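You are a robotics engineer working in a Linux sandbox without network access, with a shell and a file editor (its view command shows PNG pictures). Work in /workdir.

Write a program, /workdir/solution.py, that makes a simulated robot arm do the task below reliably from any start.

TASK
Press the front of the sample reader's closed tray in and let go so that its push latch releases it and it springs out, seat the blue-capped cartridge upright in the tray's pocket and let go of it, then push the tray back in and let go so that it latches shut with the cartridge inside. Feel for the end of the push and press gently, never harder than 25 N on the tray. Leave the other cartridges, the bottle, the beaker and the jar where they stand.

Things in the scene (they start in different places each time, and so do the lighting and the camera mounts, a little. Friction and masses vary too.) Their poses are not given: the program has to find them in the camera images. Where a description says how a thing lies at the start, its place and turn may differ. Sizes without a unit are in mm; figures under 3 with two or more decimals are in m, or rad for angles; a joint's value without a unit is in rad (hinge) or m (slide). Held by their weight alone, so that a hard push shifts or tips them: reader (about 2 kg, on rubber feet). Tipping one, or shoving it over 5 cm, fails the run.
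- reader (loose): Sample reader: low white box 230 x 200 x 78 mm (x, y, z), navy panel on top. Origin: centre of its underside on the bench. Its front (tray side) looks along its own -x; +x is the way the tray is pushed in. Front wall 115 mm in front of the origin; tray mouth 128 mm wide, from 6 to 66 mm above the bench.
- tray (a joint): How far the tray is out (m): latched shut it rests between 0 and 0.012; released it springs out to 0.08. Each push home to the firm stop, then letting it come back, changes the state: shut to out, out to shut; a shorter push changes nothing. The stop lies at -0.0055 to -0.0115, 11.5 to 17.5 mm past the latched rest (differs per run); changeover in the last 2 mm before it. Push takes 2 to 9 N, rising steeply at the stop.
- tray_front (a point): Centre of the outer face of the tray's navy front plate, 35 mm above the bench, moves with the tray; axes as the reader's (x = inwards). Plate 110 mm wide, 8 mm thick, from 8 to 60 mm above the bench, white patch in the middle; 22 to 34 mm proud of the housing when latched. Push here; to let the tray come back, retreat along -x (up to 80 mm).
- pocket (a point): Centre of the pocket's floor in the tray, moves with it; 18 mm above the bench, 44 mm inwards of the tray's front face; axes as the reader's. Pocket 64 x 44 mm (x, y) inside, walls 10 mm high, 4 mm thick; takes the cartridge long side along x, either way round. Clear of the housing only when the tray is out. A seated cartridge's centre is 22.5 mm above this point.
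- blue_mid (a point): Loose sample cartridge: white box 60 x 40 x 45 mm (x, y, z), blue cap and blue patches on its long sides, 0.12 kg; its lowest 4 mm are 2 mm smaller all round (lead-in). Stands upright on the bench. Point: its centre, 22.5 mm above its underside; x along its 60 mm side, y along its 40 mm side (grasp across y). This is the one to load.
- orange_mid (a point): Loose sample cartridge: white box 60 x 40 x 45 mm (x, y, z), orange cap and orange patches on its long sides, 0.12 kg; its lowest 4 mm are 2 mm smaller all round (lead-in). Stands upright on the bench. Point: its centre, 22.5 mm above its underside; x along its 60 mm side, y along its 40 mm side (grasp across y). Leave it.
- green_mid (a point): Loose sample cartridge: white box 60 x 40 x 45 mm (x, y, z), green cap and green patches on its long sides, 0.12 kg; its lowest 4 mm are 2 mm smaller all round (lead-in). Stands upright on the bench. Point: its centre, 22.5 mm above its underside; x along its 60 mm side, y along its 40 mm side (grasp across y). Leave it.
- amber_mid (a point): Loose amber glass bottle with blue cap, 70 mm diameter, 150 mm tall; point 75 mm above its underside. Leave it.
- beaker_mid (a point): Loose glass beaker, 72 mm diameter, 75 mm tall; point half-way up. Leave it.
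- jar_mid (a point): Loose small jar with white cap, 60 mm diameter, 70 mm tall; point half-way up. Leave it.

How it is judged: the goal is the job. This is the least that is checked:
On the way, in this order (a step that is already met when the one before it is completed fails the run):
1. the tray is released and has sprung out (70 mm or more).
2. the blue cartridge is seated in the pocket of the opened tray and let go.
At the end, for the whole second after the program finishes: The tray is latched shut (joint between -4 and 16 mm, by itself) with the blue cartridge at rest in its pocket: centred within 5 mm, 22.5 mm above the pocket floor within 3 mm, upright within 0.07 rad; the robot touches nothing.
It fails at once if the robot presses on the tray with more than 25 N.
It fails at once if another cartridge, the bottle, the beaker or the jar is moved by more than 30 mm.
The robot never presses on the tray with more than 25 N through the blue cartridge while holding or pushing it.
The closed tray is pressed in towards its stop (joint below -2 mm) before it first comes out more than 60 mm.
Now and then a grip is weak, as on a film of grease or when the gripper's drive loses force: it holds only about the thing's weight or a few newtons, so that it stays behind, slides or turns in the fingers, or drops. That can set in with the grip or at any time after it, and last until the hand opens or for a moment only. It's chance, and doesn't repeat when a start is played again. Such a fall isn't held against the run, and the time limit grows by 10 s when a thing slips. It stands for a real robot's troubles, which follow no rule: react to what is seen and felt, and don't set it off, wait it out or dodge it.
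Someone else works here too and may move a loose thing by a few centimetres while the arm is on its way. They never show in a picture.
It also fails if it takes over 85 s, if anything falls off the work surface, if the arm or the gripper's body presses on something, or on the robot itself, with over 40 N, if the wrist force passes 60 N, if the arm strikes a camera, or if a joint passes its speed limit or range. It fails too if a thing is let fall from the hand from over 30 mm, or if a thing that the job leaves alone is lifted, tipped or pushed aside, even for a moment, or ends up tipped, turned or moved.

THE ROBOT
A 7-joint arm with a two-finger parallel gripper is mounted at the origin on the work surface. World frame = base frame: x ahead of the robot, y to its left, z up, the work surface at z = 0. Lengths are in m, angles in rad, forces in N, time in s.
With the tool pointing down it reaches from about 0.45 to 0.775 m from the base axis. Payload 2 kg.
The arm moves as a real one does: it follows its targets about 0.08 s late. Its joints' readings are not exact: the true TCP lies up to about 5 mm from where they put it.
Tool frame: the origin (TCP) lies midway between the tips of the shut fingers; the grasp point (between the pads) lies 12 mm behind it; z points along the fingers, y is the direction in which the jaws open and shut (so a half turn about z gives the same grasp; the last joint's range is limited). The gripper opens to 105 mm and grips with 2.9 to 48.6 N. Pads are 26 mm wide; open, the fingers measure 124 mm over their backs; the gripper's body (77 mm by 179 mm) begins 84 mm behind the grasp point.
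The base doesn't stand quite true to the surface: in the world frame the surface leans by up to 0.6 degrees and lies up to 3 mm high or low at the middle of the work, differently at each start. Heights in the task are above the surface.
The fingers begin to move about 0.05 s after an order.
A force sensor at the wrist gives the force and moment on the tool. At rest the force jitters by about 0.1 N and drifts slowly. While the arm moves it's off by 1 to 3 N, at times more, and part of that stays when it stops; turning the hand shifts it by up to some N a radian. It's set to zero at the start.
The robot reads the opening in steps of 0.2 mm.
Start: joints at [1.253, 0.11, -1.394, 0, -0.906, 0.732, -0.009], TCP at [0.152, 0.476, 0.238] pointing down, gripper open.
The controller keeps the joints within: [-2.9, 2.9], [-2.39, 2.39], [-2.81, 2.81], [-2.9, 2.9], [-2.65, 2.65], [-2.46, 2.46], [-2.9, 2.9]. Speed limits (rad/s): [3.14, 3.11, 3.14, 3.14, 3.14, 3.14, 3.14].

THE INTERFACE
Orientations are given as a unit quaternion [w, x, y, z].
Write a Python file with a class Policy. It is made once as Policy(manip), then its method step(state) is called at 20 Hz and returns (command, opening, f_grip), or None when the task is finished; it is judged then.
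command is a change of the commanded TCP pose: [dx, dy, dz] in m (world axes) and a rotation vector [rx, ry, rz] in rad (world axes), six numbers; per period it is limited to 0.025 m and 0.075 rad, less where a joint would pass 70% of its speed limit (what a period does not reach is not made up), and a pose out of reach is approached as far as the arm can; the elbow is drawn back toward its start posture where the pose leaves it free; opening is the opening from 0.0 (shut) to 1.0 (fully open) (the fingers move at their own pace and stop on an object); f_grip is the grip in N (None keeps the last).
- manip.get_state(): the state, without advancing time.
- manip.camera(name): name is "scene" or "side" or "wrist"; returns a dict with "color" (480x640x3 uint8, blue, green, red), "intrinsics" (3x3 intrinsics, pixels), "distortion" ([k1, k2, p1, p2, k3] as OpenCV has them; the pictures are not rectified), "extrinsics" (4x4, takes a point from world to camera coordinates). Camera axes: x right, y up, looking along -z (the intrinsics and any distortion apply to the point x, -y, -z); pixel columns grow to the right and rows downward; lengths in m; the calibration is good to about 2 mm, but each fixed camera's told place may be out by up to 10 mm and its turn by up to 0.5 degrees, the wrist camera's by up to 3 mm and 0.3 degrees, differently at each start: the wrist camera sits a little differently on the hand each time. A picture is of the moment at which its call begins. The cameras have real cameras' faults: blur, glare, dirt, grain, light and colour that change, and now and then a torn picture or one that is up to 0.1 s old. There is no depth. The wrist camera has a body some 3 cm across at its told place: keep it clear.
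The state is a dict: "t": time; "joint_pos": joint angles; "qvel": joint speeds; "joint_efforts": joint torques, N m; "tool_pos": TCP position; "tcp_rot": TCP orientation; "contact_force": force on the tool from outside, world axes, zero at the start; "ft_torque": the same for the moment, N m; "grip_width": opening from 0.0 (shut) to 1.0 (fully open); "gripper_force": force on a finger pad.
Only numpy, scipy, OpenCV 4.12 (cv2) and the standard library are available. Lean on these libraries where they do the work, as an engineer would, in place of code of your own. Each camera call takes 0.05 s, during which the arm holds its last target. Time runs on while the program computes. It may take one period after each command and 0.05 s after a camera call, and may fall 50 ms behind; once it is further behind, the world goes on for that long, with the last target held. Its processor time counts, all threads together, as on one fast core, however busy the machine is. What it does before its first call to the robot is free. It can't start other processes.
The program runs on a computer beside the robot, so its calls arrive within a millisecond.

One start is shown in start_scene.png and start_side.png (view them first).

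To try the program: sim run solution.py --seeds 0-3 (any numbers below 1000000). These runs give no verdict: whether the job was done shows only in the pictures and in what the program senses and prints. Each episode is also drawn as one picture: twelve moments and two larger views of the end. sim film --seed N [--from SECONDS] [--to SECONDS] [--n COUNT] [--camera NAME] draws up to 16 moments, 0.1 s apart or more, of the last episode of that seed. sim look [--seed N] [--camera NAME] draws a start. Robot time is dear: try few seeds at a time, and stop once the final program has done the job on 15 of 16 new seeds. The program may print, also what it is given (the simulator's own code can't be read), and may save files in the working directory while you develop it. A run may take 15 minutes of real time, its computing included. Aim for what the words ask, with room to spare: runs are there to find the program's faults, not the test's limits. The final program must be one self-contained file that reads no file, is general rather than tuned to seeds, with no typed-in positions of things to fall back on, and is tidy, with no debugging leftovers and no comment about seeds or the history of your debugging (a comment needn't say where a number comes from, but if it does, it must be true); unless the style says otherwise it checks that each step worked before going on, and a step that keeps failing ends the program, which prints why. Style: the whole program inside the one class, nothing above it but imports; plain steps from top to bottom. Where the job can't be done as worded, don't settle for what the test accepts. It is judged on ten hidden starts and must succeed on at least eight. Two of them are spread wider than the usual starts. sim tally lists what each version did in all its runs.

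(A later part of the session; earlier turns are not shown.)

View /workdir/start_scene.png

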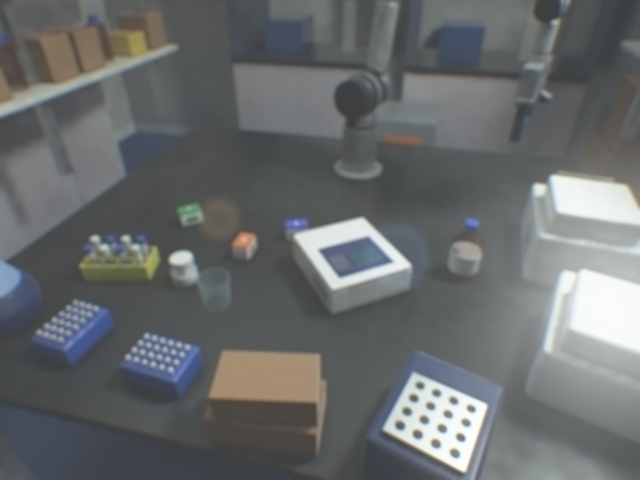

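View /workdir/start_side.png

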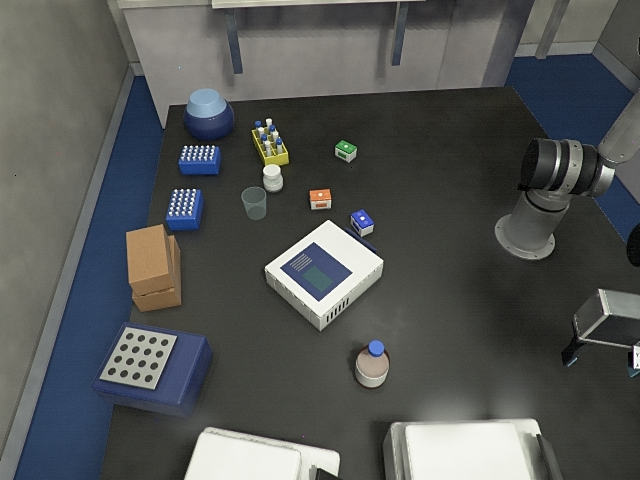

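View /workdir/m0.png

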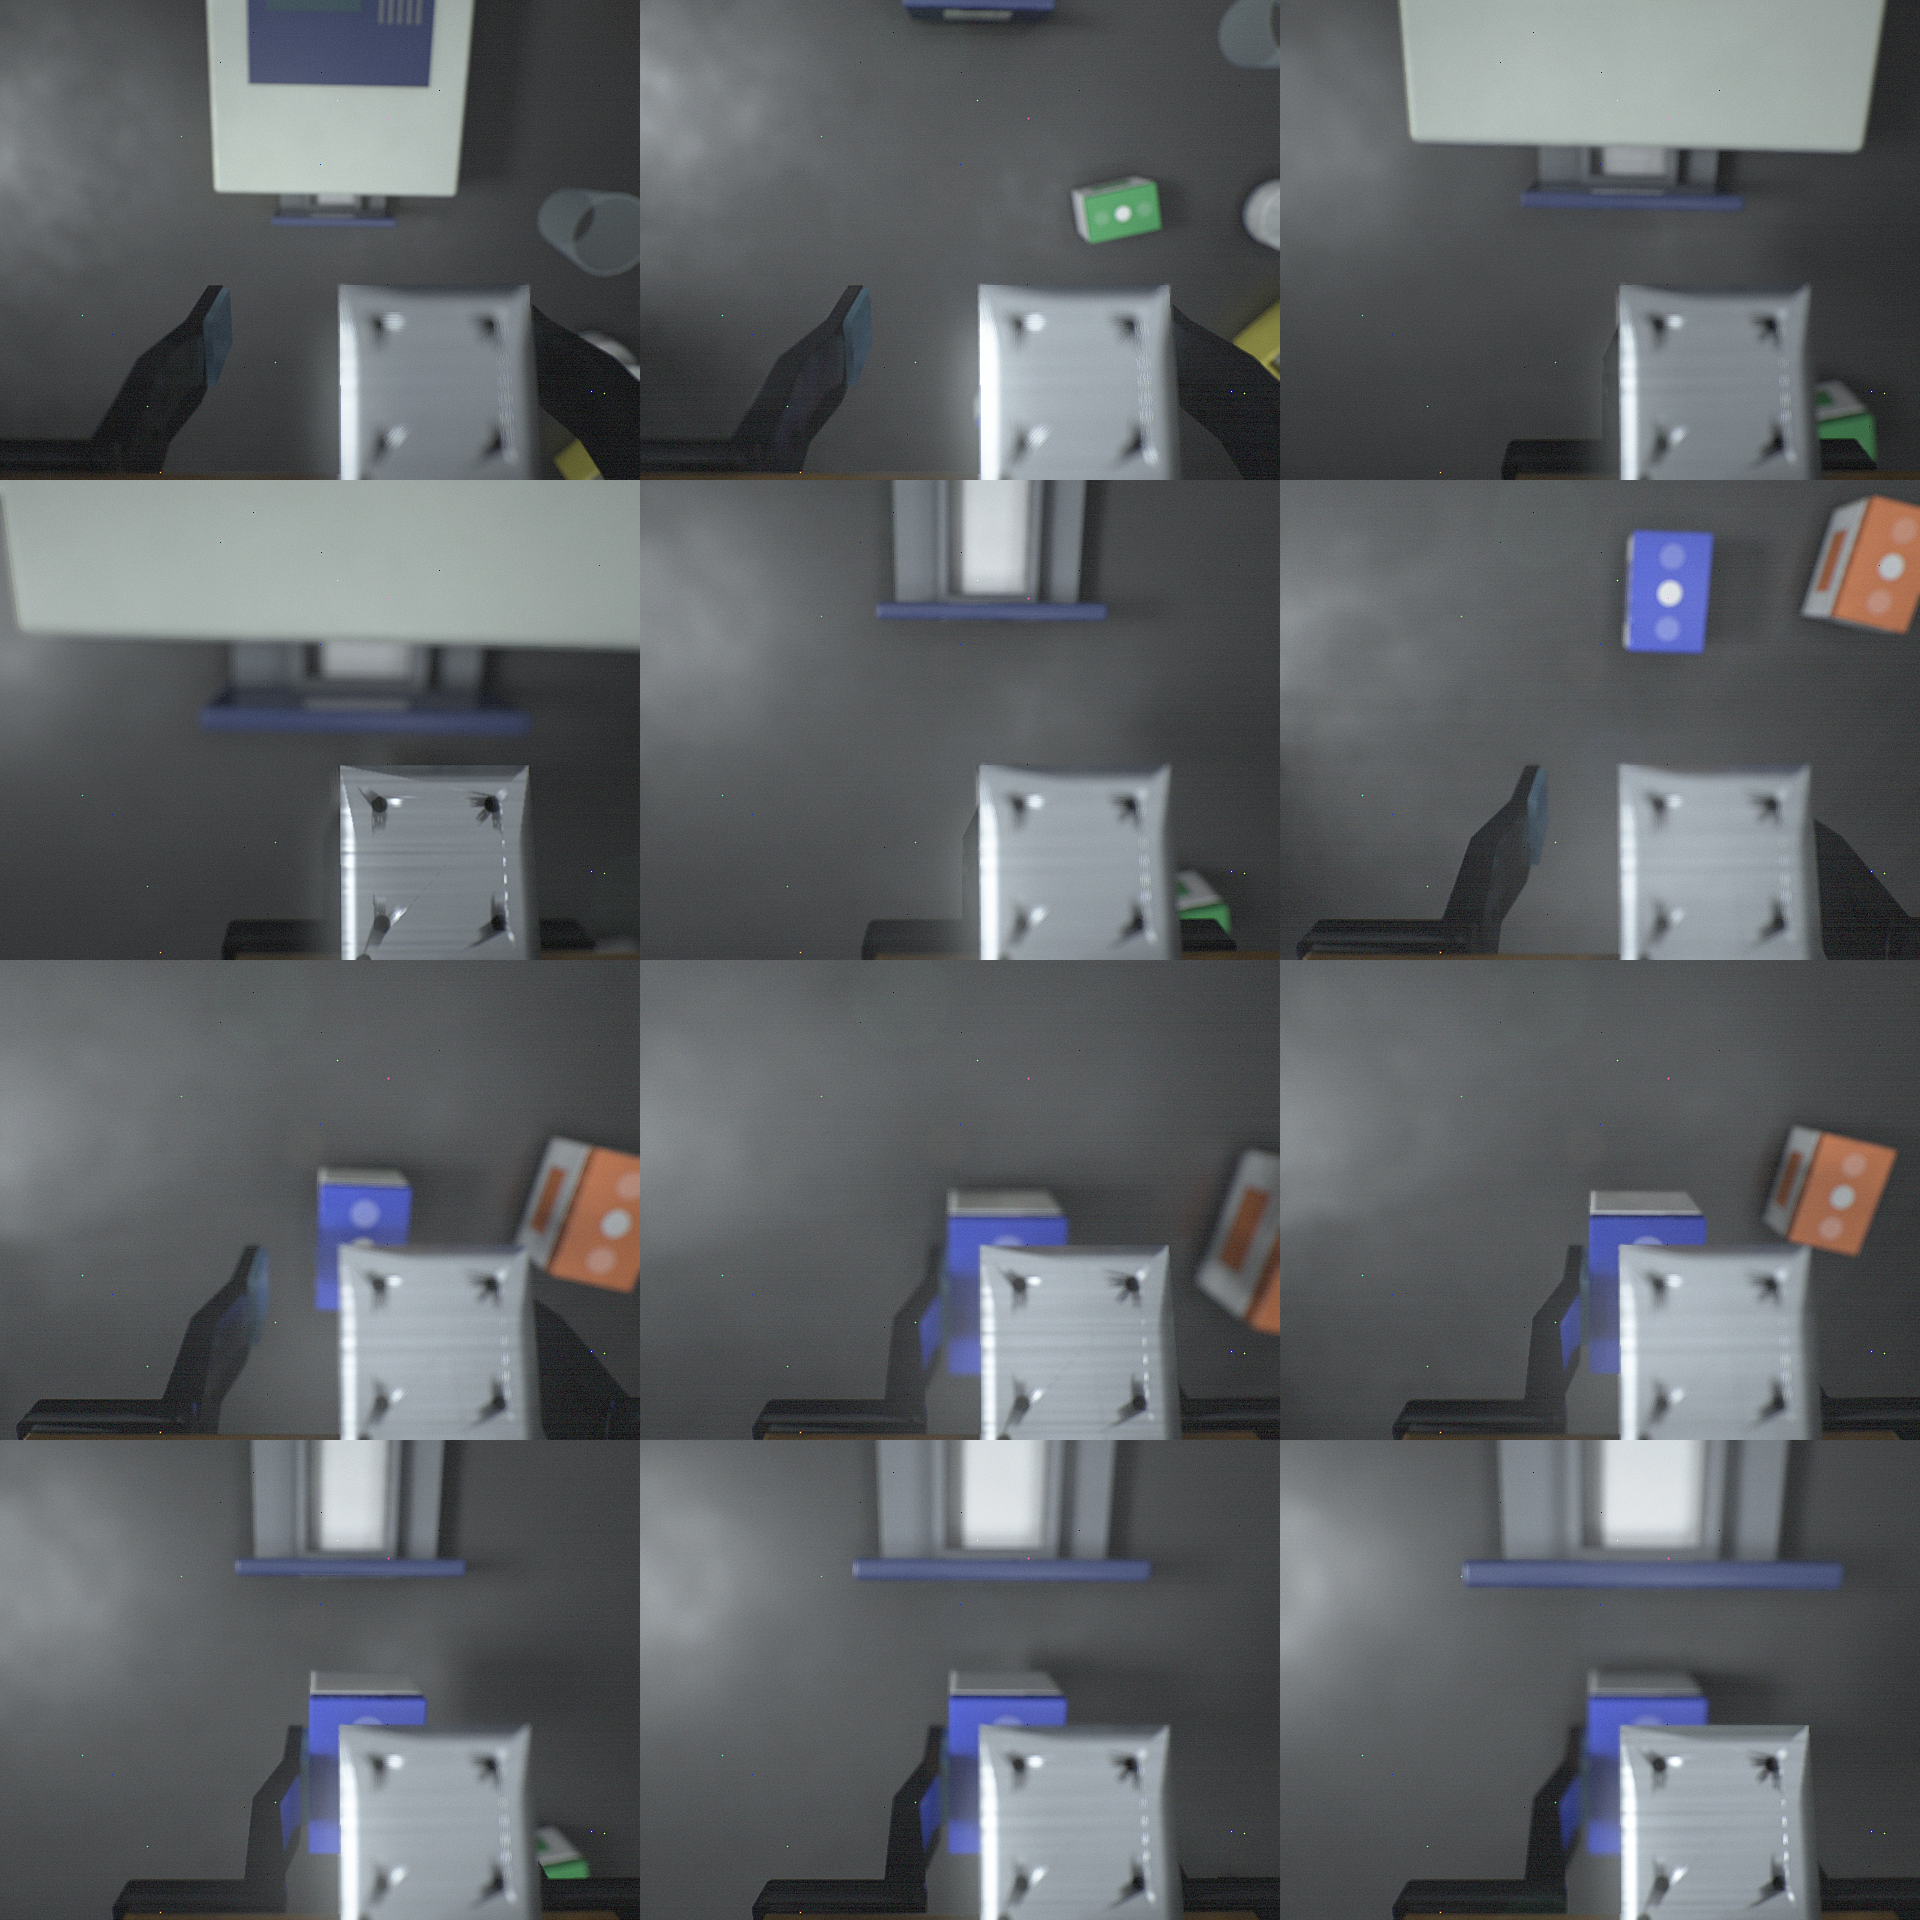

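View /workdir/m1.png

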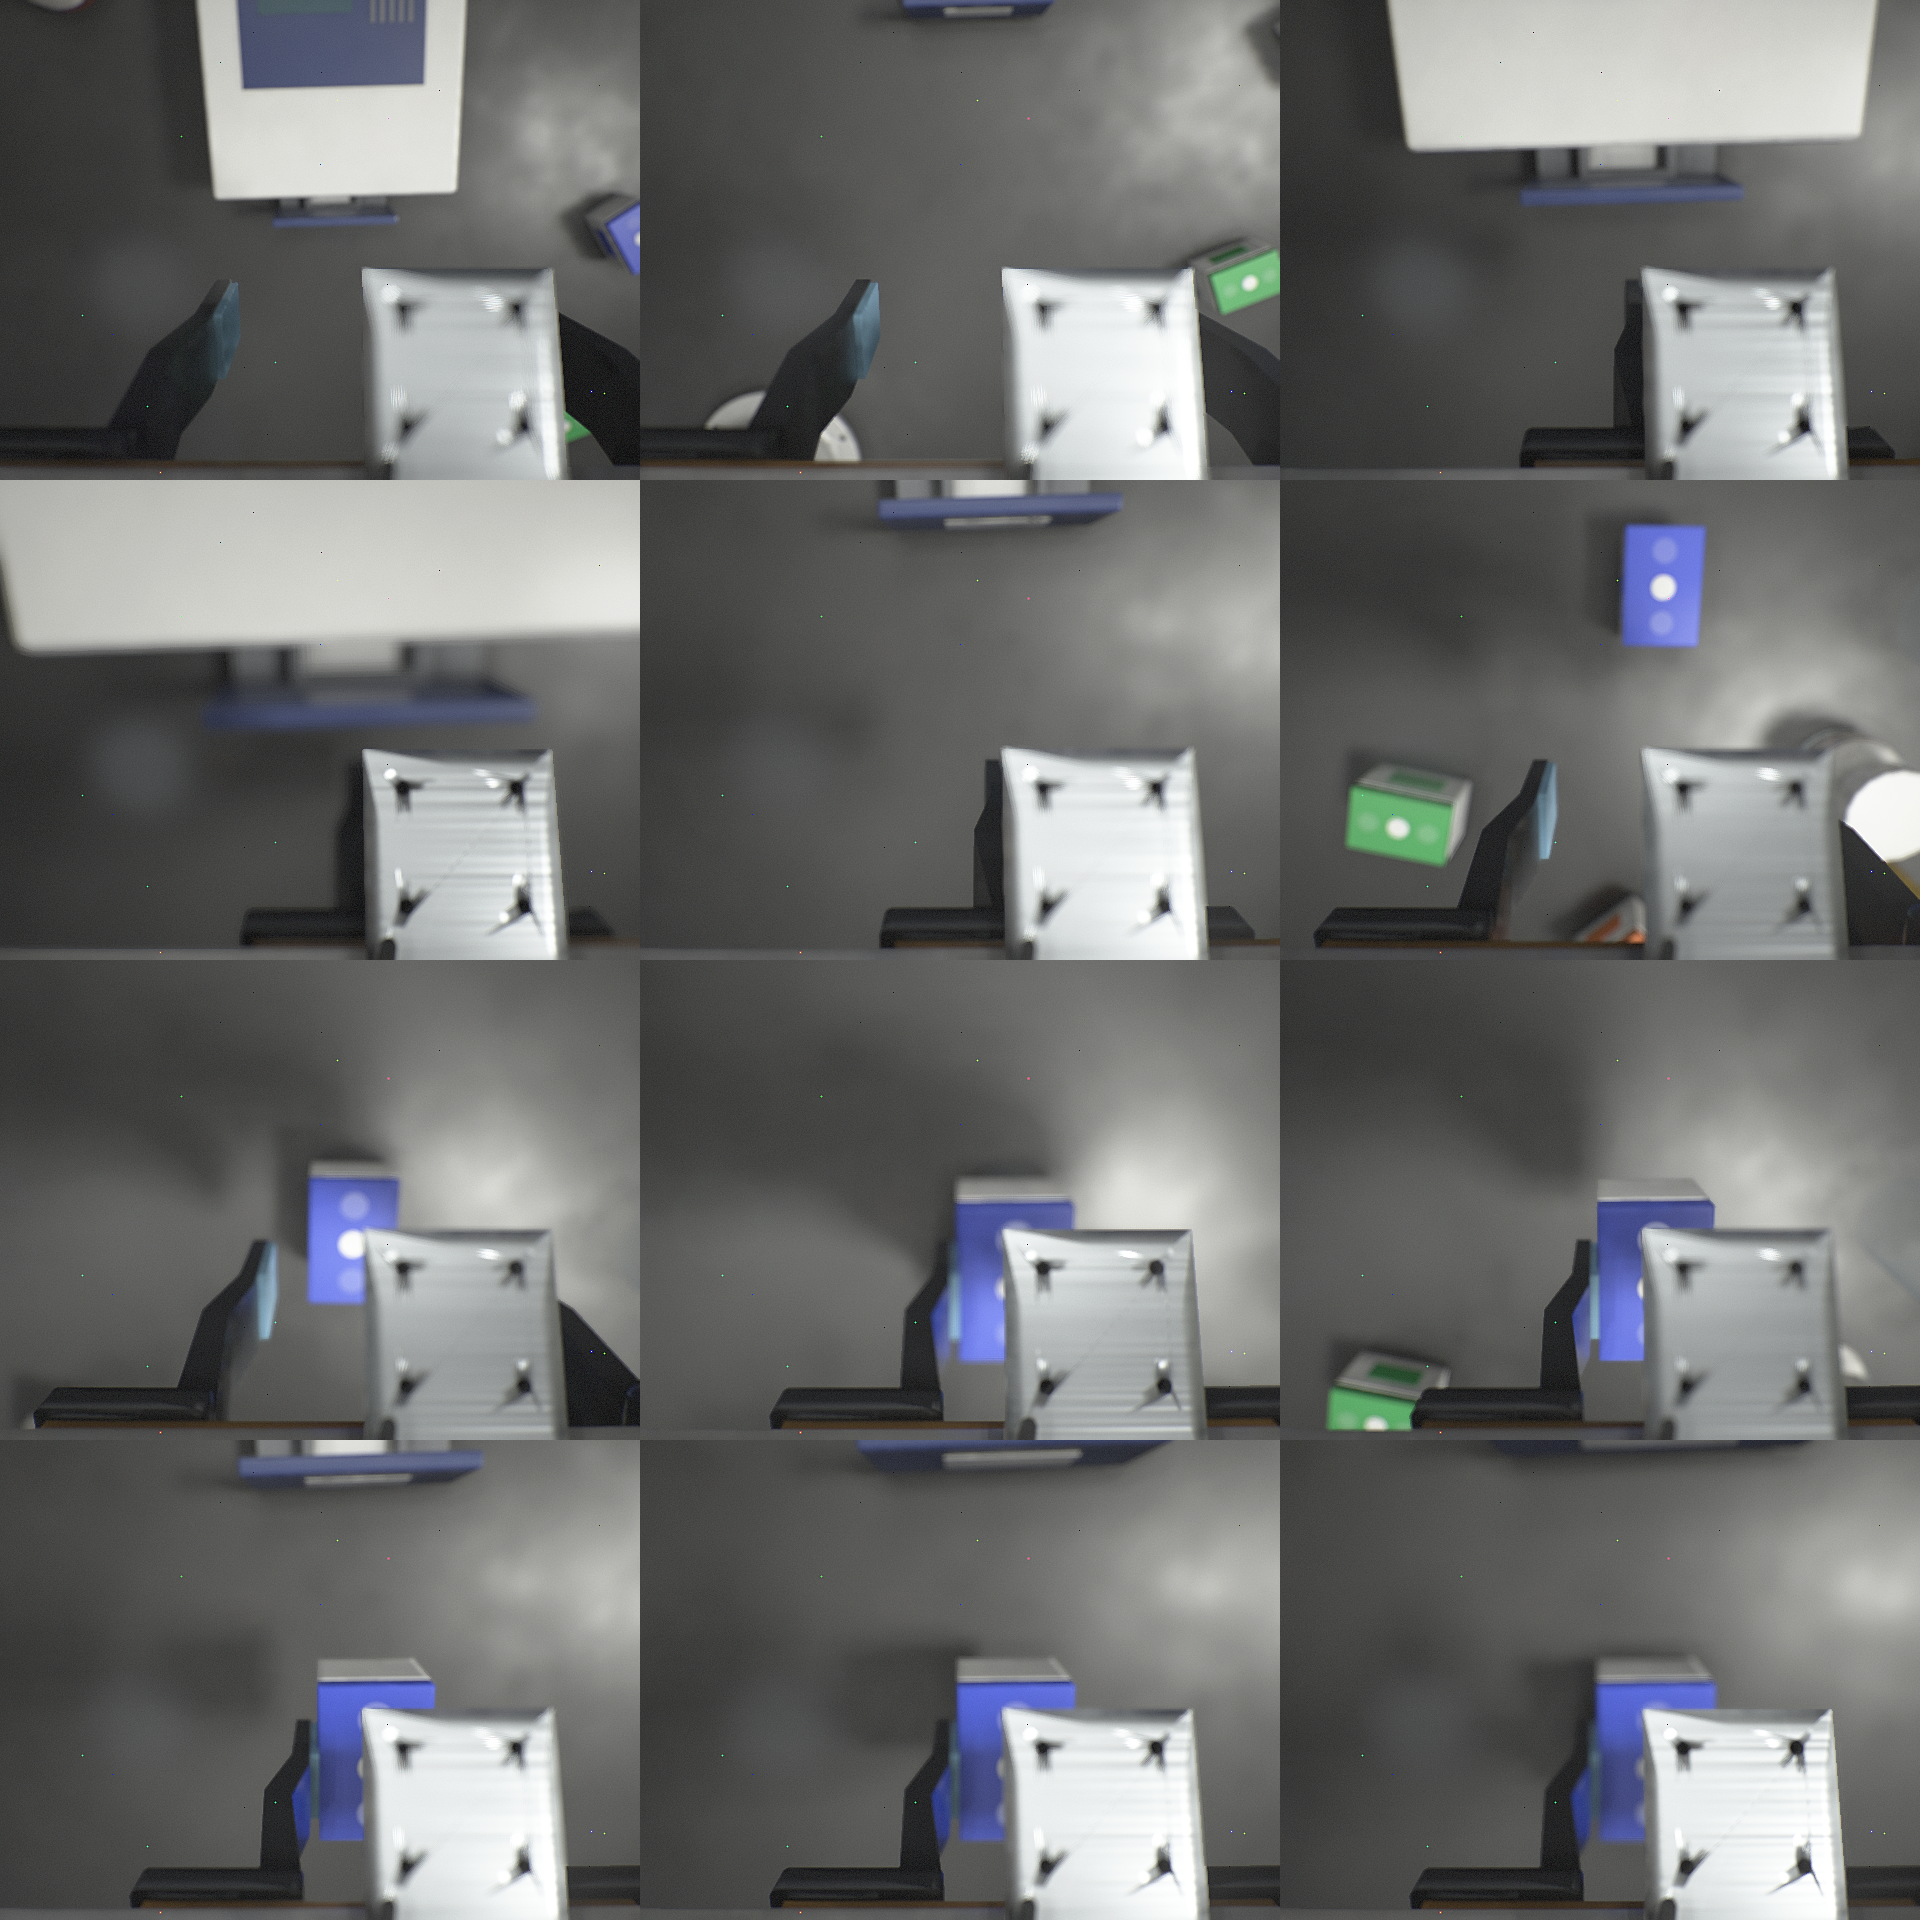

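```bash
cd /workdir; cat > solution.py <<'E'
import cv2
import numpy as np
from scipy.ndimage import gaussian_filter
from scipy.optimize import least_squares
from scipy.spatial.distance import cdist
from scipy.spatial.transform import Rotation


class Policy:
    """Opens the sample reader's tray, seats the blue cartridge in it and latches it shut.

    job() lists the steps. Whatever moves the arm is a generator that yields one command a period.
    Poses are 4x4 matrices; the reader's and a cartridge's have their origin mid-underside.
    The hand always points down, and its yaw is the direction in which the wrist camera sits.
    """

    PERIOD = 0.05
    READER_HALF, READER_TOP = (0.115, 0.100), 0.078
    PANEL_X, PANEL_HALF = 0.029, (0.058, 0.068)
    PLATE_X, PLATE_HALF_WIDTH, PLATE_TOP = -0.137, 0.055, 0.060  # outer face, at zero travel
    POCKET_INSET, POCKET_FLOOR, POCKET_RIM = 0.044, 0.018, 0.028
    FULL_TRAVEL = 0.080
    CAP_HALF, CAP_TOP = (0.030, 0.020), 0.045
    COLOURS = {"blue": (1, -1, 0), "green": (-0.5, 1, -0.5), "orange": (-0.5, -0.5, 1),
               "white": (0, 0.5, 0.5)}  # weights on the blue, green and red channels

    FULL_OPENING, GRASP_OPENING, GRIP_FORCE = 0.105, 0.055, 30.0
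    FINGER_HALF = (0.014, 0.012)  # the shut fingers, seen from above
    GRASP_HEIGHT = 0.020          # fingertips above the cartridge's underside
    PUSH_HEIGHT, TRAVEL_HEIGHT = 0.032, 0.110
    TRAY_FORCE_LIMIT = 19.0
    TRIES = 4

    class Failure(Exception):
        """A step that cannot be completed."""

    def __init__(self, manip):
        cv2.setNumThreads(1)
        self.manip = manip
        self.state = manip.get_state()
        self.target = np.array(self.state["tool_pos"])
        self.target_rot = Rotation.from_quat(self.state["tcp_rot"], scalar_first=True)
        self.opening = 0.0
        self.reader = None      # the reader's pose
        self.travel = None      # how far the tray is out
        self.blue = None        # the blue cartridge's pose when last seen
        self.candidates = []    # where the fixed cameras see something like it
        self.others = {}        # poses of the other cartridges seen so far, by colour
        self.held = None        # the blue cartridge's pose in the hand's frame, while it is held
        self.overview = None    # the side camera's picture of the bench
        self.steps = self.job()

    def step(self, state):
        self.state = state
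        try:
            return next(self.steps, None)
        except self.Failure as reason:
            print(f"Stopped at {state['t']:.1f} s: {reason}")
            return None

    # ---------------------------------------------------------------- the job

    def job(self):
        self.find_things_roughly()
        yield from self.move(self.target + [0, 0, 0.02])
        yield from self.inspect_reader()
        yield from self.clear_the_way()
        yield from self.open_tray()
        yield from self.load_cartridge()
        yield from self.shut_tray()
        print(f"Done at {self.state['t']:.1f} s: the tray is latched with the blue cartridge in it.")

    def clear_the_way(self):
        """Look at the bench in front of the tray; set the blue cartridge aside if it stands there."""
        for _ in range(self.TRIES):
            yield from self.go_to(self.at(self.reader, -0.29, 0, 0.25), self.yaw(self.reader))
            shot = yield from self.wrist_picture()
            self.note_other_cartridges(shot)
            blue = self.find_cartridge(shot, "blue")
            if blue is None:
                return
            self.blue = blue
            if self.gap(self.tray_sweep(0.045), [blue]) > 0.015:
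                return
            print("The blue cartridge stands in the tray's way: setting it aside.")
            yield from self.pick_up()
            yield from self.set_aside()
        raise self.Failure("the blue cartridge could not be moved out of the tray's way")

    def open_tray(self):
        for attempt in range(self.TRIES):
            yield from self.press_tray(attempt, self.room_needed())
            yield from self.inspect_reader()
            if self.travel > 0.070:
                return
            print(f"The tray is only {self.travel * 1000:.0f} mm out: pressing again.")
        raise self.Failure("the tray does not spring out")

    def load_cartridge(self):
        for _ in range(self.TRIES):
            yield from self.pick_up()
            if self.held is not None and (yield from self.put_in_pocket()):
                shot = yield from self.inspect_reader()
                if self.is_seated(shot):
                    return
            yield from self.set_aside()
            print("The cartridge is not in the pocket: picking it up again.")
        raise self.Failure("the blue cartridge could not be seated in the pocket")

    def shut_tray(self):
        for attempt in range(self.TRIES):
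            yield from self.press_tray(attempt)
            yield from self.inspect_reader()
            if self.travel < 0.016:
                return
            print(f"The tray is still {self.travel * 1000:.0f} mm out: pressing again.")
        raise self.Failure("the tray does not latch")

    # ---------------------------------------------------------------- the tray

    def inspect_reader(self):
        """Measure the reader's pose and the tray's travel from above; return the picture."""
        for _ in range(self.TRIES):
            yield from self.go_to(self.at(self.reader, -0.175, -0.018, 0.14), self.yaw(self.reader), 0.0)
            shot = yield from self.wrist_picture()
            if self.update_reader(shot):
                self.travel = self.measure_travel(shot)
                return shot
        raise self.Failure("the wrist camera cannot make out the reader")

    def tray_sweep(self, extra=0.0):
        """Points covering the bench that the tray passes over, and `extra` beyond."""
        end = self.PLATE_X - self.FULL_TRAVEL - extra
        return self.patch(self.reader, end, self.PLATE_X, -self.PLATE_HALF_WIDTH, self.PLATE_HALF_WIDTH)

    def finger_lane(self, shift=0.0):
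        """The line along which to push (its y on the reader), and its gap to the other cartridges."""
        end = self.PLATE_X - self.FULL_TRAVEL - 2 * self.FINGER_HALF[0] - 0.008 + shift
        half = self.FINGER_HALF[1]
        lanes = sorted(np.arange(-0.045, 0.046, 0.005), key=abs)
        gaps = [min(0.012, self.gap(self.patch(self.reader, end, self.PLATE_X, y - half, y + half),
                                    self.others.values())) for y in lanes]
        return lanes[np.argmax(gaps)], max(gaps)

    def room_needed(self):
        """How far the reader must slide back for tray and fingers to miss the other cartridges."""
        for shift in np.arange(0, 0.036, 0.005):
            if self.gap(self.tray_sweep(-shift), self.others.values()) > 0.004 \
                    and self.finger_lane(shift)[1] > 0.005:
                if shift:
                    print(f"Another cartridge is in the tray's way: easing the reader {shift * 1000:.0f} mm back.")
                return shift
        raise self.Failure("a cartridge that must be left alone blocks the tray")

    def press_tray(self, attempt, shift=0.0):
        """Push the tray to its stop with the shut fingers, then back away and let it follow."""
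        lane, _ = self.finger_lane(shift)
        inwards = self.reader[:3, 0]

        def touching(travel, height=self.PUSH_HEIGHT):
            return self.at(self.reader, self.PLATE_X - travel - self.FINGER_HALF[0], lane, height)

        yield from self.go_to(touching(self.travel + 0.008, 0.09), self.yaw(self.reader), 0.0)
        if not (yield from self.move(touching(self.travel + 0.008), speed=0.05, force_limit=5.0)):
            return
        yield from self.wait(0.2)

        # The reader slides at not much more than the spring's force, so the stop is felt as a
        # rise over the force of the last few millimetres, and the push is bounded in length.
        zero = self.force()
        history = []
        speed, stop_at = 0.0, None
        while self.target @ inwards < touching(-0.024 - shift) @ inwards:
            force = self.force() - zero
            push, travel = -force @ inwards, (touching(0) - self.state["tool_pos"]) @ inwards
            history.append((travel, push))
            spring = [f for t, f in history if 0.0015 < t - travel < 0.005]
            if stop_at is None and travel < -0.001 and spring and push > np.median(spring) + 2.5 + attempt > 4.5:
                stop_at = travel
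            if np.linalg.norm(force) > self.TRAY_FORCE_LIMIT or (travel > 0.020 and push > 10.0):
                break
            if travel <= (-0.017 - shift if stop_at is None else stop_at - shift):
                break
            speed = min(speed + 0.004, np.clip(1.5 * (travel - 0.010), 0.008, 0.035))
            relief = 0.00005 * (force[2] - np.clip(force[2], -2, 2))
            yield self.command(self.target + inwards * speed * self.PERIOD + [0, 0, relief])
        yield from self.wait(0.1)
        yield from self.move(touching(self.FULL_TRAVEL + 0.006 - shift), speed=0.06, force_limit=np.inf)

    # ---------------------------------------------------------------- the cartridge

    def locate_blue(self):
        """Bring the wrist camera over the blue cartridge and measure its pose."""
        last_seen = [] if self.blue is None else [self.blue]
        for guess in self.places_to_look(last_seen):
            for height in (0.19, 0.14, 0.14):
                yaw = self.grasp_yaw(guess)
                view = self.frame(guess[0, 3], guess[1, 3], 0, yaw)
                yield from self.go_to(self.at(view, -0.07, -0.018, height), yaw, self.GRASP_OPENING)
                shot = yield from self.wrist_picture()
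                self.note_other_cartridges(shot)
                found = self.find_cartridge(shot, "blue")
                if found is None:
                    break
                if np.linalg.norm((found - guess)[:2, 3]) < 0.025:
                    self.blue = found
                    return
                guess = found
        raise self.Failure("no upright blue cartridge can be found")

    def places_to_look(self, last_seen):
        yield from last_seen
        yield from self.candidates[:1]
        self.candidates = self.blue_candidates([self.picture("side"), self.picture("scene")])
        yield from self.candidates

    def grasp_yaw(self, cartridge):
        """Of the two ways round to grasp, the one that leaves the last joint most room."""
        easiest = (np.arctan2(cartridge[1, 3], cartridge[0, 3]) + self.yaw(self.reader)) / 2
        return easiest + (self.yaw(cartridge) - easiest + np.pi / 2) % np.pi - np.pi / 2

    def pick_up(self):
        """Grasp the blue cartridge and lift it. self.held stays None if it did not come along."""
        for _ in range(self.TRIES):
            yield from self.locate_blue()
            yaw = self.grasp_yaw(self.blue)
            self.blue = self.frame(*self.blue[:3, 3], yaw)
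            yield from self.go_to(self.at(self.blue, 0, 0, self.CAP_TOP + 0.022), yaw)
            shot = yield from self.wrist_picture()
            close_up = self.fit_cap(shot, "blue", self.blue, (1, 1, 0.001, 0.001, 0.001, 1))
            if close_up is None or np.linalg.norm((close_up - self.blue)[:3, 3]) > 0.006:
                continue
            self.blue, yaw = close_up, self.yaw(close_up)
            grasp = self.at(self.blue, 0, 0, self.GRASP_HEIGHT)
            if not (yield from self.move(grasp, yaw, speed=0.05, force_limit=5.0)):
                continue
            yield from self.wait(0.1)
            yield from self.set_fingers(0.0)
            if abs(self.finger_gap() - 2 * self.CAP_HALF[1]) > 0.003:
                yield from self.set_fingers(self.GRASP_OPENING)
                continue
            self.held = self.frame(0, 0, -self.GRASP_HEIGHT, 0)
            yield from self.move(grasp + [0, 0, 0.015], speed=0.06)
            if self.still_upright((yield from self.wrist_picture())) and self.held[2, 3] > -self.GRASP_HEIGHT - 0.005:
                return
            print("The cartridge slipped on lifting: gripping it again.")
            yield from self.lower_until_touch(grasp[2] - 0.002)
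            yield from self.let_go()
        raise self.Failure("the blue cartridge could not be picked up")

    def still_upright(self, shot):
        """Measure how the cartridge sits in the hand; False if it is gone or hangs askew."""
        if self.finger_gap() < self.CAP_HALF[1]:
            return False
        hand = self.hand()
        pose = self.fit_cap(shot, "blue", hand @ self.held, (0.01, 0.003, 0.01, 0.002, 0.1, 0.01))
        if pose is None:
            return False
        self.held = np.linalg.inv(hand) @ pose
        return self.tilt(pose) < 0.08

    def carry_to(self, x, y, yaw):
        """Carry the cartridge over a place; False if it drops on the way."""
        start = self.target
        height = self.reader[2, 3] + self.TRAVEL_HEIGHT
        arrived = yield from self.go_to(np.array([x, y, height]), yaw)
        if self.finger_gap() > self.CAP_HALF[1]:
            return arrived
        print("The cartridge dropped.")
        self.held = None
        self.blue = self.frame(*self.state["tool_pos"][:2], 0, self.yaw(self.hand()))
        return False

    def pocket(self):
        return self.reader @ self.frame(self.PLATE_X - self.travel + self.POCKET_INSET, 0, self.POCKET_FLOOR, 0)

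    def put_in_pocket(self):
        """Lower the held cartridge into the pocket and let go; False if it did not get there."""
        for nudge in [(0, 0), (0, 0.0025), (0, -0.0025), (0.0025, 0), (-0.0025, 0)]:
            for _ in range(self.TRIES):
                if not (yield from self.carry_to(*self.pocket()[:2, 3], self.yaw(self.reader))):
                    return False
                shot = yield from self.wrist_picture()
                if self.update_reader(shot):
                    break
            else:
                raise self.Failure("the wrist camera cannot make out the reader")
            if not self.still_upright(shot):
                print("The cartridge has slipped in the fingers.")
                return False

            # Cartridge and reader come from one picture, so the camera's errors largely cancel.
            seat = self.pocket() @ self.frame(*nudge, 0, 0) @ np.linalg.inv(self.frame(*self.held[:3, 3], 0))
            self.blue = self.pocket()
            yield from self.move(np.r_[seat[:2, 3], self.target[2] - 0.015], self.yaw(seat), speed=0.06)
            rim = self.POCKET_RIM - self.POCKET_FLOOR
            if (yield from self.move(self.at(seat, 0, 0, rim + 0.006), speed=0.04, force_limit=4.0)):
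                yield from self.lower_until_touch(seat[2, 3] - 0.006)
                if self.state["tool_pos"][2] < seat[2, 3] + 0.0035:
                    yield from self.let_go()
                    return True
            print("The cartridge did not go down into the pocket.")
        return False

    def is_seated(self, shot):
        pose = self.find_cartridge(shot, "blue", self.pocket()[2, 3])
        if pose is None:
            return False
        self.blue = pose
        offset = np.linalg.inv(self.pocket()) @ pose
        return np.all(abs(offset[:3, 3]) < 0.0045) and abs(offset[1, 0]) < 0.12

    def set_aside(self):
        """Stand the cartridge, if it is held, on a free part of the bench."""
        if self.held is None:
            return
        spot = self.free_spot()
        yield from self.carry_to(*spot[:2], self.yaw(self.reader))
        if self.held is None:
            return
        self.blue = self.frame(*spot, self.yaw(self.reader))
        yield from self.move(spot + [0, 0, self.GRASP_HEIGHT + 0.015], speed=0.07, force_limit=4.0)
        yield from self.lower_until_touch(spot[2] + 0.010)
        yield from self.let_go()

    def free_spot(self):
        """The barest bit of bench beside the tray that is within reach and clear of the cartridges."""
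        spots = [self.at(self.reader, x, y, 0) for x in (-0.19, -0.22, -0.25) for y in (0.125, 0.15, -0.125, -0.15)]
        spots = [s for s in spots if self.gap(s[None, :2], self.others.values()) > 0.055]
        if not spots:
            raise self.Failure("there is no free place to stand the blue cartridge")

        def cost(spot):
            view = self.plan_view(self.overview, "white", self.frame(*spot, 0), (0.05, 0.05), 0.003)
            clutter = abs(gaussian_filter(view, 1) - gaussian_filter(view, 3)).max()
            return clutter + 100 * max(0, 0.45 - np.hypot(*spot[:2]))

        return min(spots, key=cost)

    def lower_until_touch(self, lowest):
        """Creep down until the held cartridge rests on something, giving way to sideways forces."""
        yield from self.wait(0.15)
        zero = self.force()
        while self.target[2] > lowest and self.force()[2] - zero[2] < 4.0:
            side = (self.force() - zero)[:2]
            give = np.clip(0.0001 * (side - np.clip(side, -1.5, 1.5)), -0.0003, 0.0003)
            yield self.command(self.target + np.r_[give, -0.012 * self.PERIOD])
        yield self.command(np.r_[self.target[:2], self.state["tool_pos"][2] - 0.0003])
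        yield from self.wait(0.1)

    def let_go(self):
        self.held = None
        yield from self.set_fingers(self.GRASP_OPENING)
        yield from self.move(self.target + [0, 0, 0.045], speed=0.12, force_limit=np.inf)

    # ---------------------------------------------------------------- motion

    def command(self, pos, rot=None):
        rot = self.target_rot if rot is None else rot
        change = np.r_[pos - self.target, (rot * self.target_rot.inv()).as_rotvec()]
        self.target, self.target_rot = np.array(pos), rot
        return change, self.opening / self.FULL_OPENING, self.GRIP_FORCE

    def wait(self, seconds):
        for _ in range(round(seconds / self.PERIOD)):
            yield self.command(self.target)

    def set_fingers(self, opening):
        self.opening = opening
        yield from self.wait(0.35)

    def move(self, pos, yaw=None, speed=0.22, force_limit=12.0):
        """Move in a straight line; stop and return False on touching something or dropping the load."""
        start, start_rot, zero = self.target, self.target_rot, self.force()
        end_rot = start_rot if yaw is None else Rotation.from_euler("yz", [np.pi, yaw])
        turn = (end_rot * start_rot.inv()).as_rotvec()
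        seconds = max(np.linalg.norm(pos - start) / speed, np.linalg.norm(turn) / 0.9)
        if seconds < 0.005:
            return True
        for u in np.linspace(0, 1, int(seconds / self.PERIOD) + 5)[1:]:
            u = u * u * (3 - 2 * u)
            yield self.command(start + (pos - start) * u, Rotation.from_rotvec(turn * u) * start_rot)
            if np.linalg.norm(self.force() - zero) > force_limit:
                yield self.command(self.state["tool_pos"])
                return False
            if self.held is not None and self.finger_gap() < self.CAP_HALF[1]:
                return False
        return True

    def go_to(self, pos, yaw, opening=None):
        """Rise clear of the things on the bench, cross over to a place and come down to it."""
        clear = self.reader[2, 3] + self.TRAVEL_HEIGHT
        if self.target[2] < clear - 0.005:
            if not (yield from self.move(np.r_[self.target[:2], clear], speed=0.15, force_limit=np.inf)):
                return False
        if opening is not None:
            self.opening = opening
        return (yield from self.move(np.r_[pos[:2], max(pos[2], clear)], yaw)) \
            and (yield from self.move(pos, speed=0.12))

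    def force(self):
        return np.array(self.state["contact_force"])

    def finger_gap(self):
        return self.state["grip_width"] * self.FULL_OPENING

    def hand(self):
        """The measured TCP pose, with z up and x towards the wrist camera."""
        pose = np.eye(4)
        pose[:3, :3] = Rotation.from_quat(self.state["tcp_rot"], scalar_first=True).as_matrix() * [-1, 1, -1]
        pose[:3, 3] = self.state["tool_pos"]
        return pose

    # ---------------------------------------------------------------- vision

    def picture(self, name, count=2):
        """An undistorted mean of a few frames, with its 3x4 projection and the camera's place."""
        frames = [self.manip.camera(name) for _ in range(count)]
        intrinsics, extrinsics = np.array(frames[-1]["intrinsics"]), np.array(frames[-1]["extrinsics"])
        image = np.mean([f["color"] for f in frames], axis=0, dtype=np.float32)
        return {"image": cv2.undistort(image, intrinsics, np.array(frames[-1]["distortion"])),
                "projection": intrinsics @ np.diag([1, -1, -1]) @ extrinsics[:3],
                "eye": np.linalg.inv(extrinsics)[:3, 3]}

    def wrist_picture(self):
        yield from self.wait(0.4)
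        shot = self.picture("wrist")
        self.state = self.manip.get_state()
        return shot

    def channel(self, shot, colour):
        return shot["image"] @ np.float32(self.COLOURS[colour])

    def plan_view(self, shot, colour, plane, half, step):
        """One colour's strength over a rectangle in the x-y plane of a pose, `step` metres a pixel."""
        to_plane = np.array([[step, 0, -half[0]], [0, step, -half[1]], [0, 0, 0], [0, 0, 1]])
        size = tuple(round(2 * h / step) + 1 for h in half)
        return cv2.warpPerspective(self.channel(shot, colour), shot["projection"] @ plane @ to_plane, size,
                                   flags=cv2.INTER_LINEAR | cv2.WARP_INVERSE_MAP, borderMode=cv2.BORDER_REPLICATE)

    def match(self, view, template, yaws, plane, half, step):
        """Slide a turned template over a plan view: each pixel's best score, its yaw and its place."""
        centre = ((template.shape[1] - 1) / 2, (template.shape[0] - 1) / 2)
        scores = np.array([cv2.filter2D(view, -1, cv2.warpAffine(
            template, cv2.getRotationMatrix2D(centre, -np.degrees(yaw), 1), template.shape)) for yaw in yaws])
        rows, cols = np.indices(view.shape).reshape(2, -1)
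        places = self.at(plane, cols * step - half[0], rows * step - half[1], 0)[:, :2]
        return scores.max(0).ravel(), yaws[scores.argmax(0)].ravel() + self.yaw(plane), places

    @staticmethod
    def box_image(radius, step, half, x=0.0):
        grid = np.arange(-round(radius / step), round(radius / step) + 1) * step
        across, along = (np.clip((h - abs(g)) / step + 0.5, 0, 1) for h, g in ((half[1], grid), (half[0], grid - x)))
        return np.float32(np.outer(across, along))

    def cap_template(self, step):
        cap = self.box_image(0.054, step, self.CAP_HALF)
        ring = self.box_image(0.054, step, np.add(self.CAP_HALF, 0.01)) - cap
        return cap / cap.sum() - ring / ring.sum()

    def find_things_roughly(self):
        """Find the reader by its white top and navy panel, and the blue cap, in the fixed cameras."""
        shots = [self.picture("side"), self.picture("scene")]
        self.overview = shots[0]
        plane, half, step = self.frame(0.6, 0, self.READER_TOP, 0), (0.35, 0.5), 0.005
        view = 0
        for shot in shots:
            detail = self.plan_view(shot, "white", plane, half, step)
            detail -= gaussian_filter(detail, 3)
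            view = view + detail / (np.sqrt(gaussian_filter(detail ** 2, 5)) + 3)
        template = self.box_image(0.18, step, self.READER_HALF) - self.box_image(0.18, step, self.PANEL_HALF, self.PANEL_X)
        template -= gaussian_filter(template, 2.5)
        scores, yaws, places = self.match(view, template / abs(template).sum(),
                                          np.radians(np.arange(-180, 180, 4)), plane, half, step)
        best = scores.argmax()
        if scores[best] < 0.6:
            raise self.Failure("the reader is not to be seen")
        self.reader = self.frame(*places[best], 0, yaws[best])
        self.candidates = self.blue_candidates(shots)

    def blue_candidates(self, shots):
        """The likeliest places of the blue cartridge within reach, best first."""
        plane, half, step = self.frame(0.55, 0, self.CAP_TOP, 0), (0.3, 0.6), 0.003
        view = sum(self.plan_view(shot, "blue", plane, half, step) for shot in shots)
        scores, yaws, places = self.match(view, self.cap_template(step), np.radians(np.arange(0, 180, 10)), plane, half, step)
        scores[self.on_reader(places) | (abs(np.hypot(*places.T) - 0.57) > 0.24)] = -np.inf
        found = []
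        for _ in range(3):
            best = scores.argmax()
            found.append(self.frame(*places[best], 0, yaws[best]))
            scores[np.linalg.norm(places - places[best], axis=1) < 0.07] = -np.inf
        return found

    def on_reader(self, places):
        return np.all(abs((places - self.reader[:2, 3]) @ self.reader[:2, :2]) < np.add(self.READER_HALF, 0.01), axis=1)

    def find_cartridge(self, shot, colour, level=None):
        """The pose of an upright cartridge in a wrist picture, or None."""
        level = self.reader[2, 3] if level is None else level
        depth, step = shot["eye"][2] - level - self.CAP_TOP, 0.003
        plane = self.frame(*shot["eye"][:2], level + self.CAP_TOP, self.yaw(self.hand())) @ self.frame(-0.08 * depth, 0, 0, 0)
        half = (0.3 * depth + 0.02, 0.65 * depth)
        scores, yaws, places = self.match(self.plan_view(shot, colour, plane, half, step), self.cap_template(step),
                                          np.radians(np.arange(0, 180, 10)), plane, half, step)
        scores[self.on_reader(places)] = -np.inf
        best = scores.argmax()
        if scores[best] < 10:
            return None
        return self.fit_cap(shot, colour, self.frame(*places[best], level, yaws[best]), (1, 1, 0.01, 0.001, 0.001, 1))

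    def note_other_cartridges(self, shot):
        for colour in ("green", "orange"):
            pose = self.find_cartridge(shot, colour)
            if pose is not None:
                self.others[colour] = pose

    def fit_cap(self, shot, colour, pose, slack):
        x, y = self.CAP_HALF
        corners = np.array([[x, -y], [x, y], [-x, y], [-x, -y], [x, -y]])
        pose, seen = self.fit_outline(shot, colour, pose, corners, self.CAP_TOP, slack, (0.008, 0.003, 0.002))
        return pose if np.count_nonzero(seen > 0.008) >= 3 and seen.sum() > 0.075 else None

    def update_reader(self, shot):
        """Fit the front part of the reader's top; True if it was seen well and about where expected."""
        x, y = self.READER_HALF
        corners = np.array([[0, y], [-x, y], [-x, -y], [0, -y]])
        pose, seen = self.fit_outline(shot, "white", self.reader, corners, self.READER_TOP,
                                      (1, 1, 0.01, 0.001, 0.001, 1), (0.045, 0.015, 0.005, 0.003))
        if seen[1] < 0.08:
            return False
        moved = np.linalg.norm((pose - self.reader)[:2] @ [-x, 0, 0, 1])
        self.reader = self.frame(*pose[:3, 3], self.yaw(pose))
        return moved < 0.012 and seen.min() > 0.015

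    def measure_travel(self, shot):
        """How far the tray is out, from the outer edge of its navy plate beside the pocket."""
        step, reach = 0.0005, 0.06
        strip = self.reader @ self.frame(self.PLATE_X - 0.04, 0.04, self.PLATE_TOP, 0)
        profile = self.plan_view(shot, "blue", strip, (reach, 0.011), step).mean(0)
        return 0.04 + reach - gaussian_filter(profile, 3, order=1).argmax() * step

    def fit_outline(self, shot, colour, pose, corners, height, slack, reaches):
        """Refine a pose so that a level outline (anticlockwise) lies where a colour falls off.

        slack is how far each of x, y, z, roll, pitch, yaw may be off; reaches are the search
        distances of the passes. Returns the pose and the length of each side that was confirmed.
        """
        spacing = 0.002
        points, sides = [], []
        for side, (a, b) in enumerate(zip(corners, corners[1:])):
            line = np.linspace(a, b, round(np.linalg.norm(b - a) / spacing) + 1)[2:-2]
            points += list(line)
            sides += [side] * len(line)
        points, sides = np.array(points), np.array(sides)
        along = np.diff(corners, axis=0)[sides]
        along /= np.linalg.norm(along, axis=1, keepdims=True)
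        outward = along[:, ::-1] * [1, -1]
        image = gaussian_filter(self.channel(shot, colour), 1.0)
        pivot = self.frame(0, 0, height, 0)

        def moved(change):
            shift = np.eye(4)
            shift[:3, :3], shift[:3, 3] = Rotation.from_rotvec(change[3:]).as_matrix(), change[:3]
            return pose @ pivot @ shift

        def misses(change, rays):
            top = moved(change)
            eye, rays = (shot["eye"] - top[:3, 3]) @ top[:3, :3], rays @ top[:3, :3]
            hits = eye[:2] - rays[:, :2] * eye[2] / rays[:, 2:]
            return np.sum((hits - points) * outward, axis=1)

        change = np.zeros(6)
        for reach in reaches:
            offsets = np.linspace(-reach, reach, 61)
            grid = points[:, None] + offsets[:, None] * outward[:, None]
            pixels = self.at(moved(change), grid[..., 0], grid[..., 1], 0) @ shot["projection"][:, :3].T + shot["projection"][:, 3]
            profiles = cv2.remap(image, np.float32(pixels[..., :2] / pixels[..., 2:]), None, cv2.INTER_LINEAR,
                                 borderValue=np.nan)
            fall = np.nan_to_num(-gaussian_filter(profiles, (0.7, 1.5), order=(0, 1), mode="nearest"))
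            peak = fall.max(1)
            weights = np.maximum(fall - 0.6 * peak[:, None], 0) * (abs(np.arange(61) - fall.argmax(1)[:, None]) < 20)
            edge = points + outward * (weights @ offsets / (weights.sum(1) + 1e-9))[:, None]
            good = (peak > 0.3 * np.percentile(peak, 85)) & (peak > 0.05) & (abs(fall.argmax(1) - 30) < 28)
            rays = self.at(moved(change), edge[:, 0], edge[:, 1], 0) - shot["eye"]
            change = least_squares(lambda c: np.r_[misses(c, rays)[good] / (reach / 8), np.divide(c, slack)],
                                   change, x_scale=np.minimum(slack, 0.02), max_nfev=20,
                                   loss=lambda z: self.robust_loss(z, good.sum())).x
        confirmed = good & (abs(misses(change, rays)) < 0.001)
        return moved(change) @ np.linalg.inv(pivot), spacing * np.bincount(sides, confirmed)

    @staticmethod
    def robust_loss(squares, count):
        """Cauchy loss on the first `count` residuals, plain squares on the rest."""
        loss = np.array([squares, np.ones_like(squares), np.zeros_like(squares)])
        z = 1 + squares[:count]
        loss[:, :count] = np.log(z), 1 / z, -1 / z ** 2
        return loss

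    # ---------------------------------------------------------------- geometry

    @staticmethod
    def frame(x, y, z, yaw):
        c, s = np.cos(yaw), np.sin(yaw)
        return np.array([[c, -s, 0, x], [s, c, 0, y], [0, 0, 1, z], [0, 0, 0, 1]])

    @staticmethod
    def at(pose, x, y, z):
        """World coordinates of a point (or arrays of points) given in a pose's frame."""
        return np.stack(np.broadcast_arrays(x, y, z), axis=-1) @ pose[:3, :3].T + pose[:3, 3]

    @staticmethod
    def yaw(pose):
        return np.arctan2(pose[1, 0], pose[0, 0])

    @staticmethod
    def tilt(pose):
        return np.arccos(min(pose[2, 2], 1.0))

    def patch(self, pose, x0, x1, y0, y1):
        """Points about 3 mm apart that cover a rectangle in a pose's frame, as world x and y."""
        x, y = np.meshgrid(*(np.linspace(a, b, int((b - a) / 0.003) + 2) for a, b in ((x0, x1), (y0, y1))))
        return self.at(pose, x.ravel(), y.ravel(), 0)[:, :2]

    def gap(self, points, cartridges):
        """The least distance over the bench from some points to the given cartridges."""
        gaps = [np.linalg.norm(np.maximum(abs((points - c[:2, 3]) @ c[:2, :2]) - self.CAP_HALF, 0), axis=1).min()
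                for c in cartridges]
        return min(gaps, default=np.inf)
E
sed -i '/import cdist/d; /^        start = self.target$/d' solution.py
cat > off.py <<'E'
import pickle,glob,numpy as np,cv2,time
from solution import Policy
np.set_printoptions(precision=1,suppress=True,linewidth=200)
class M:
    def get_state(s): return s.st
    def camera(s,n): s.i+=1; return s.c[n][s.i%len(s.c[n])]
def show(P,p): return None if p is None else (p[:3,3]*1e3, round(np.degrees(P.yaw(p)),2), round(np.degrees(P.tilt(p)),1))
if __name__=='__main__':
  for f in sorted(glob.glob('d/p2_*')):
    L,S=pickle.load(open(f,'rb')); m=M(); m.i=0; m.st=S[0][2]; m.c={n:c for t,n,s,c in S[:2]}
    P=Policy(m); t=time.process_time(); P.find_things_roughly(); print(time.process_time()-t,show(P,P.reader),[show(P,c) for c in P.candidates])
    r0=P.reader
    for tag,n,s,cs in S[2:]:
        if n!='wrist': continue
        m.c={n:cs}; m.st=P.state=s; sh=P.picture(n); t=time.process_time()
        if tag in('hi','lo'):
            for d in ((0,0,0,0),(.03,.02,0,.1),(-.03,-.03,0,-.1)):
                P.reader=r0@P.frame(*d); ok=P.update_reader(sh); print(tag,ok,show(P,P.reader),P.measure_travel(sh))
        if tag=='lo':
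            pu=[l for l in L if l[0]=='push']; inv=np.linalg.inv(P.reader); f0=pu[0][2]['contact_force']
            print([(round((inv@np.r_[l[2]['tool_pos'],1])[0]*1e3,1),round(-(l[2]['contact_force']-f0)@P.reader[:3,0],1)) for l in pu[40:52]])
        if tag in('corr','cap'):
            for c in('blue','green','orange'):
                q=P.find_cartridge(sh,c); print(tag,c,show(P,q))
                if c=='blue' and q is not None: P.blue=P.frame(*q[:3,3],P.yaw(P.hand()))
        if tag=='cap2': print(tag,show(P,P.fit_cap(sh,'blue',P.blue,(1,1,.001,.001,.001,1))),show(P,P.fit_cap(sh,'blue',P.blue,(1,1,.01,.001,.001,1))))
        if tag in('grip','lift','hover','hover2','down'):
            P.held=P.frame(0,0,-.02,0); print(tag,P.still_upright(sh),show(P,P.held))
        print('   t %.2f'%(time.process_time()-t))
E
python3 off.py
```

```text
0.26744601999999995 (array([685., 110.,   0.]), np.float64(56.0), np.float64(0.0)) [(array([ 442., -312.,    0.]), np.float64(30.0), np.float64(0.0)), (array([460., 339.,   0.]), np.float64(60.0), np.float64(0.0)), (array([ 739., -327.,    0.]), np.float64(110.0), np.float64(0.0))]
hi True (array([683.2, 112.6,   2.1]), np.float64(55.95), np.float64(0.0)) 0.010000000000000009
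hi False (array([683.2, 112.6,   2.1]), np.float64(55.95), np.float64(0.0)) 0.010000000000000009
hi False (array([683.2, 112.6,   2.1]), np.float64(55.95), np.float64(0.0)) 0.010000000000000009
   t 0.13
corr blue None
corr green (array([ 620.4, -204.2,   10. ]), np.float64(159.5), np.float64(0.0))
corr orange None
   t 0.13
lo True (array([684.6, 111.7,   1.6]), np.float64(55.8), np.float64(0.0)) 0.010000000000000009
lo False (array([684.6, 111.7,   1.6]), np.float64(55.8), np.float64(0.0)) 0.010000000000000009
lo False (array([684.6, 111.7,   1.6]), np.float64(55.8), np.float64(0.0)) 0.010000000000000009
[(np.float64(-159.8), np.float64(0.5)), (np.float64(-159.3), np.float64(0.5)), (np.float64(-158.8), np.float64(0.1)), (np.float64(-158.3), np.float64(0.2)), (np.float64(-158.0), np.float64(1.9)), (np.float64(-158.0), np.float64(2.5)), (np.float64(-157.8), np.float64(3.8)), (np.float64(-157.7), np.float64(4.8)), (np.float64(-157.4), np.float64(5.9)), (np.float64(-157.1), np.float64(6.3)), (np.float64(-156.8), np.float64(6.4)), (np.float64(-156.3), np.float64(6.3))]
   t 0.06
   t 0.00
   t 0.00
cap blue (array([ 443.6, -312. ,    9.4]), np.float64(34.16), np.float64(0.0))
cap green None
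cap orange (array([ 519.8, -392.8,    8.8]), np.float64(-156.5), np.float64(0.0))
   t 0.10
cap2 (array([ 444.9, -310.8,    9.5]), np.float64(34.22), np.float64(0.0)) (array([ 444.9, -310.8,    9.7]), np.float64(34.28), np.float64(0.0))
   t 0.04
grip False (array([  0.,   0., -20.]), np.float64(0.0), np.float64(0.0))
   t 0.02
lift False (array([  0.,   0., -20.]), np.float64(0.0), np.float64(0.0))
   t 0.02
hover False (array([  0.,   0., -20.]), np.float64(0.0), np.float64(0.0))
   t 0.02
hover2 False (array([  0.,   0., -20.]), np.float64(0.0), np.float64(0.0))
   t 0.02
down False (array([  0.,   0., -20.]), np.float64(0.0), np.float64(0.0))
   t 0.02
0.26234683000000003 (array([595., 175.,   0.]), np.float64(36.0), np.float64(0.0)) [(array([ 634., -153.,    0.]), np.float64(70.0), np.float64(0.0)), (array([352., 441.,   0.]), np.float64(170.0), np.float64(0.0)), (array([499., 360.,   0.]), np.float64(70.0), np.float64(0.0))]
hi True (array([591.8, 176.9,   4.3]), np.float64(37.62), np.float64(0.0)) 0.007500000000000007
hi False (array([591.8, 176.9,   4.3]), np.float64(37.62), np.float64(0.0)) 0.007500000000000007
hi False (array([591.8, 176.9,   4.3]), np.float64(37.62), np.float64(0.0)) 0.007500000000000007
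   t 0.12
corr blue None
corr green None
corr orange None
   t 0.14
lo True (array([592.7, 176.7,   3.2]), np.float64(37.73), np.float64(0.0)) 0.007000000000000006
lo False (array([592.7, 176.7,   3.2]), np.float64(37.73), np.float64(0.0)) 0.007000000000000006
lo False (array([592.7, 176.7,   3.2]), np.float64(37.73), np.float64(0.0)) 0.007000000000000006
[(np.float64(-160.1), np.float64(0.2)), (np.float64(-159.7), np.float64(0.3)), (np.float64(-159.2), np.float64(0.2)), (np.float64(-158.8), np.float64(0.2)), (np.float64(-158.2), np.float64(-0.1)), (np.float64(-157.8), np.float64(0.5)), (np.float64(-157.7), np.float64(2.4)), (np.float64(-157.5), np.float64(3.4)), (np.float64(-157.4), np.float64(4.2)), (np.float64(-157.2), np.float64(5.5)), (np.float64(-156.9), np.float64(6.3)), (np.float64(-156.6), np.float64(6.5))]
   t 0.06
   t 0.00
   t 0.00
cap blue (array([ 632.9, -150.1,    9.6]), np.float64(71.34), np.float64(0.0))
cap green None
cap orange None
   t 0.09
cap2 (array([ 633.4, -148.9,    6.8]), np.float64(71.71), np.float64(0.0)) (array([ 633.4, -149. ,    6.6]), np.float64(71.7), np.float64(0.0))
   t 0.03
grip True (array([  4.7,  -2.2, -16.1]), np.float64(1.23), np.float64(1.6))
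   t 0.02
lift True (array([  4.4,  -2.5, -16.3]), np.float64(0.75), np.float64(2.6))
   t 0.02
hover True (array([  5.2,  -2.6, -15.8]), np.float64(0.77), np.float64(1.6))
   t 0.02
hover2 True (array([  5.9,  -2.2, -15.3]), np.float64(0.89), np.float64(0.8))
   t 0.02
down True (array([  7.1,  -2.1, -14.2]), np.float64(1.22), np.float64(0.5))
   t 0.02
```

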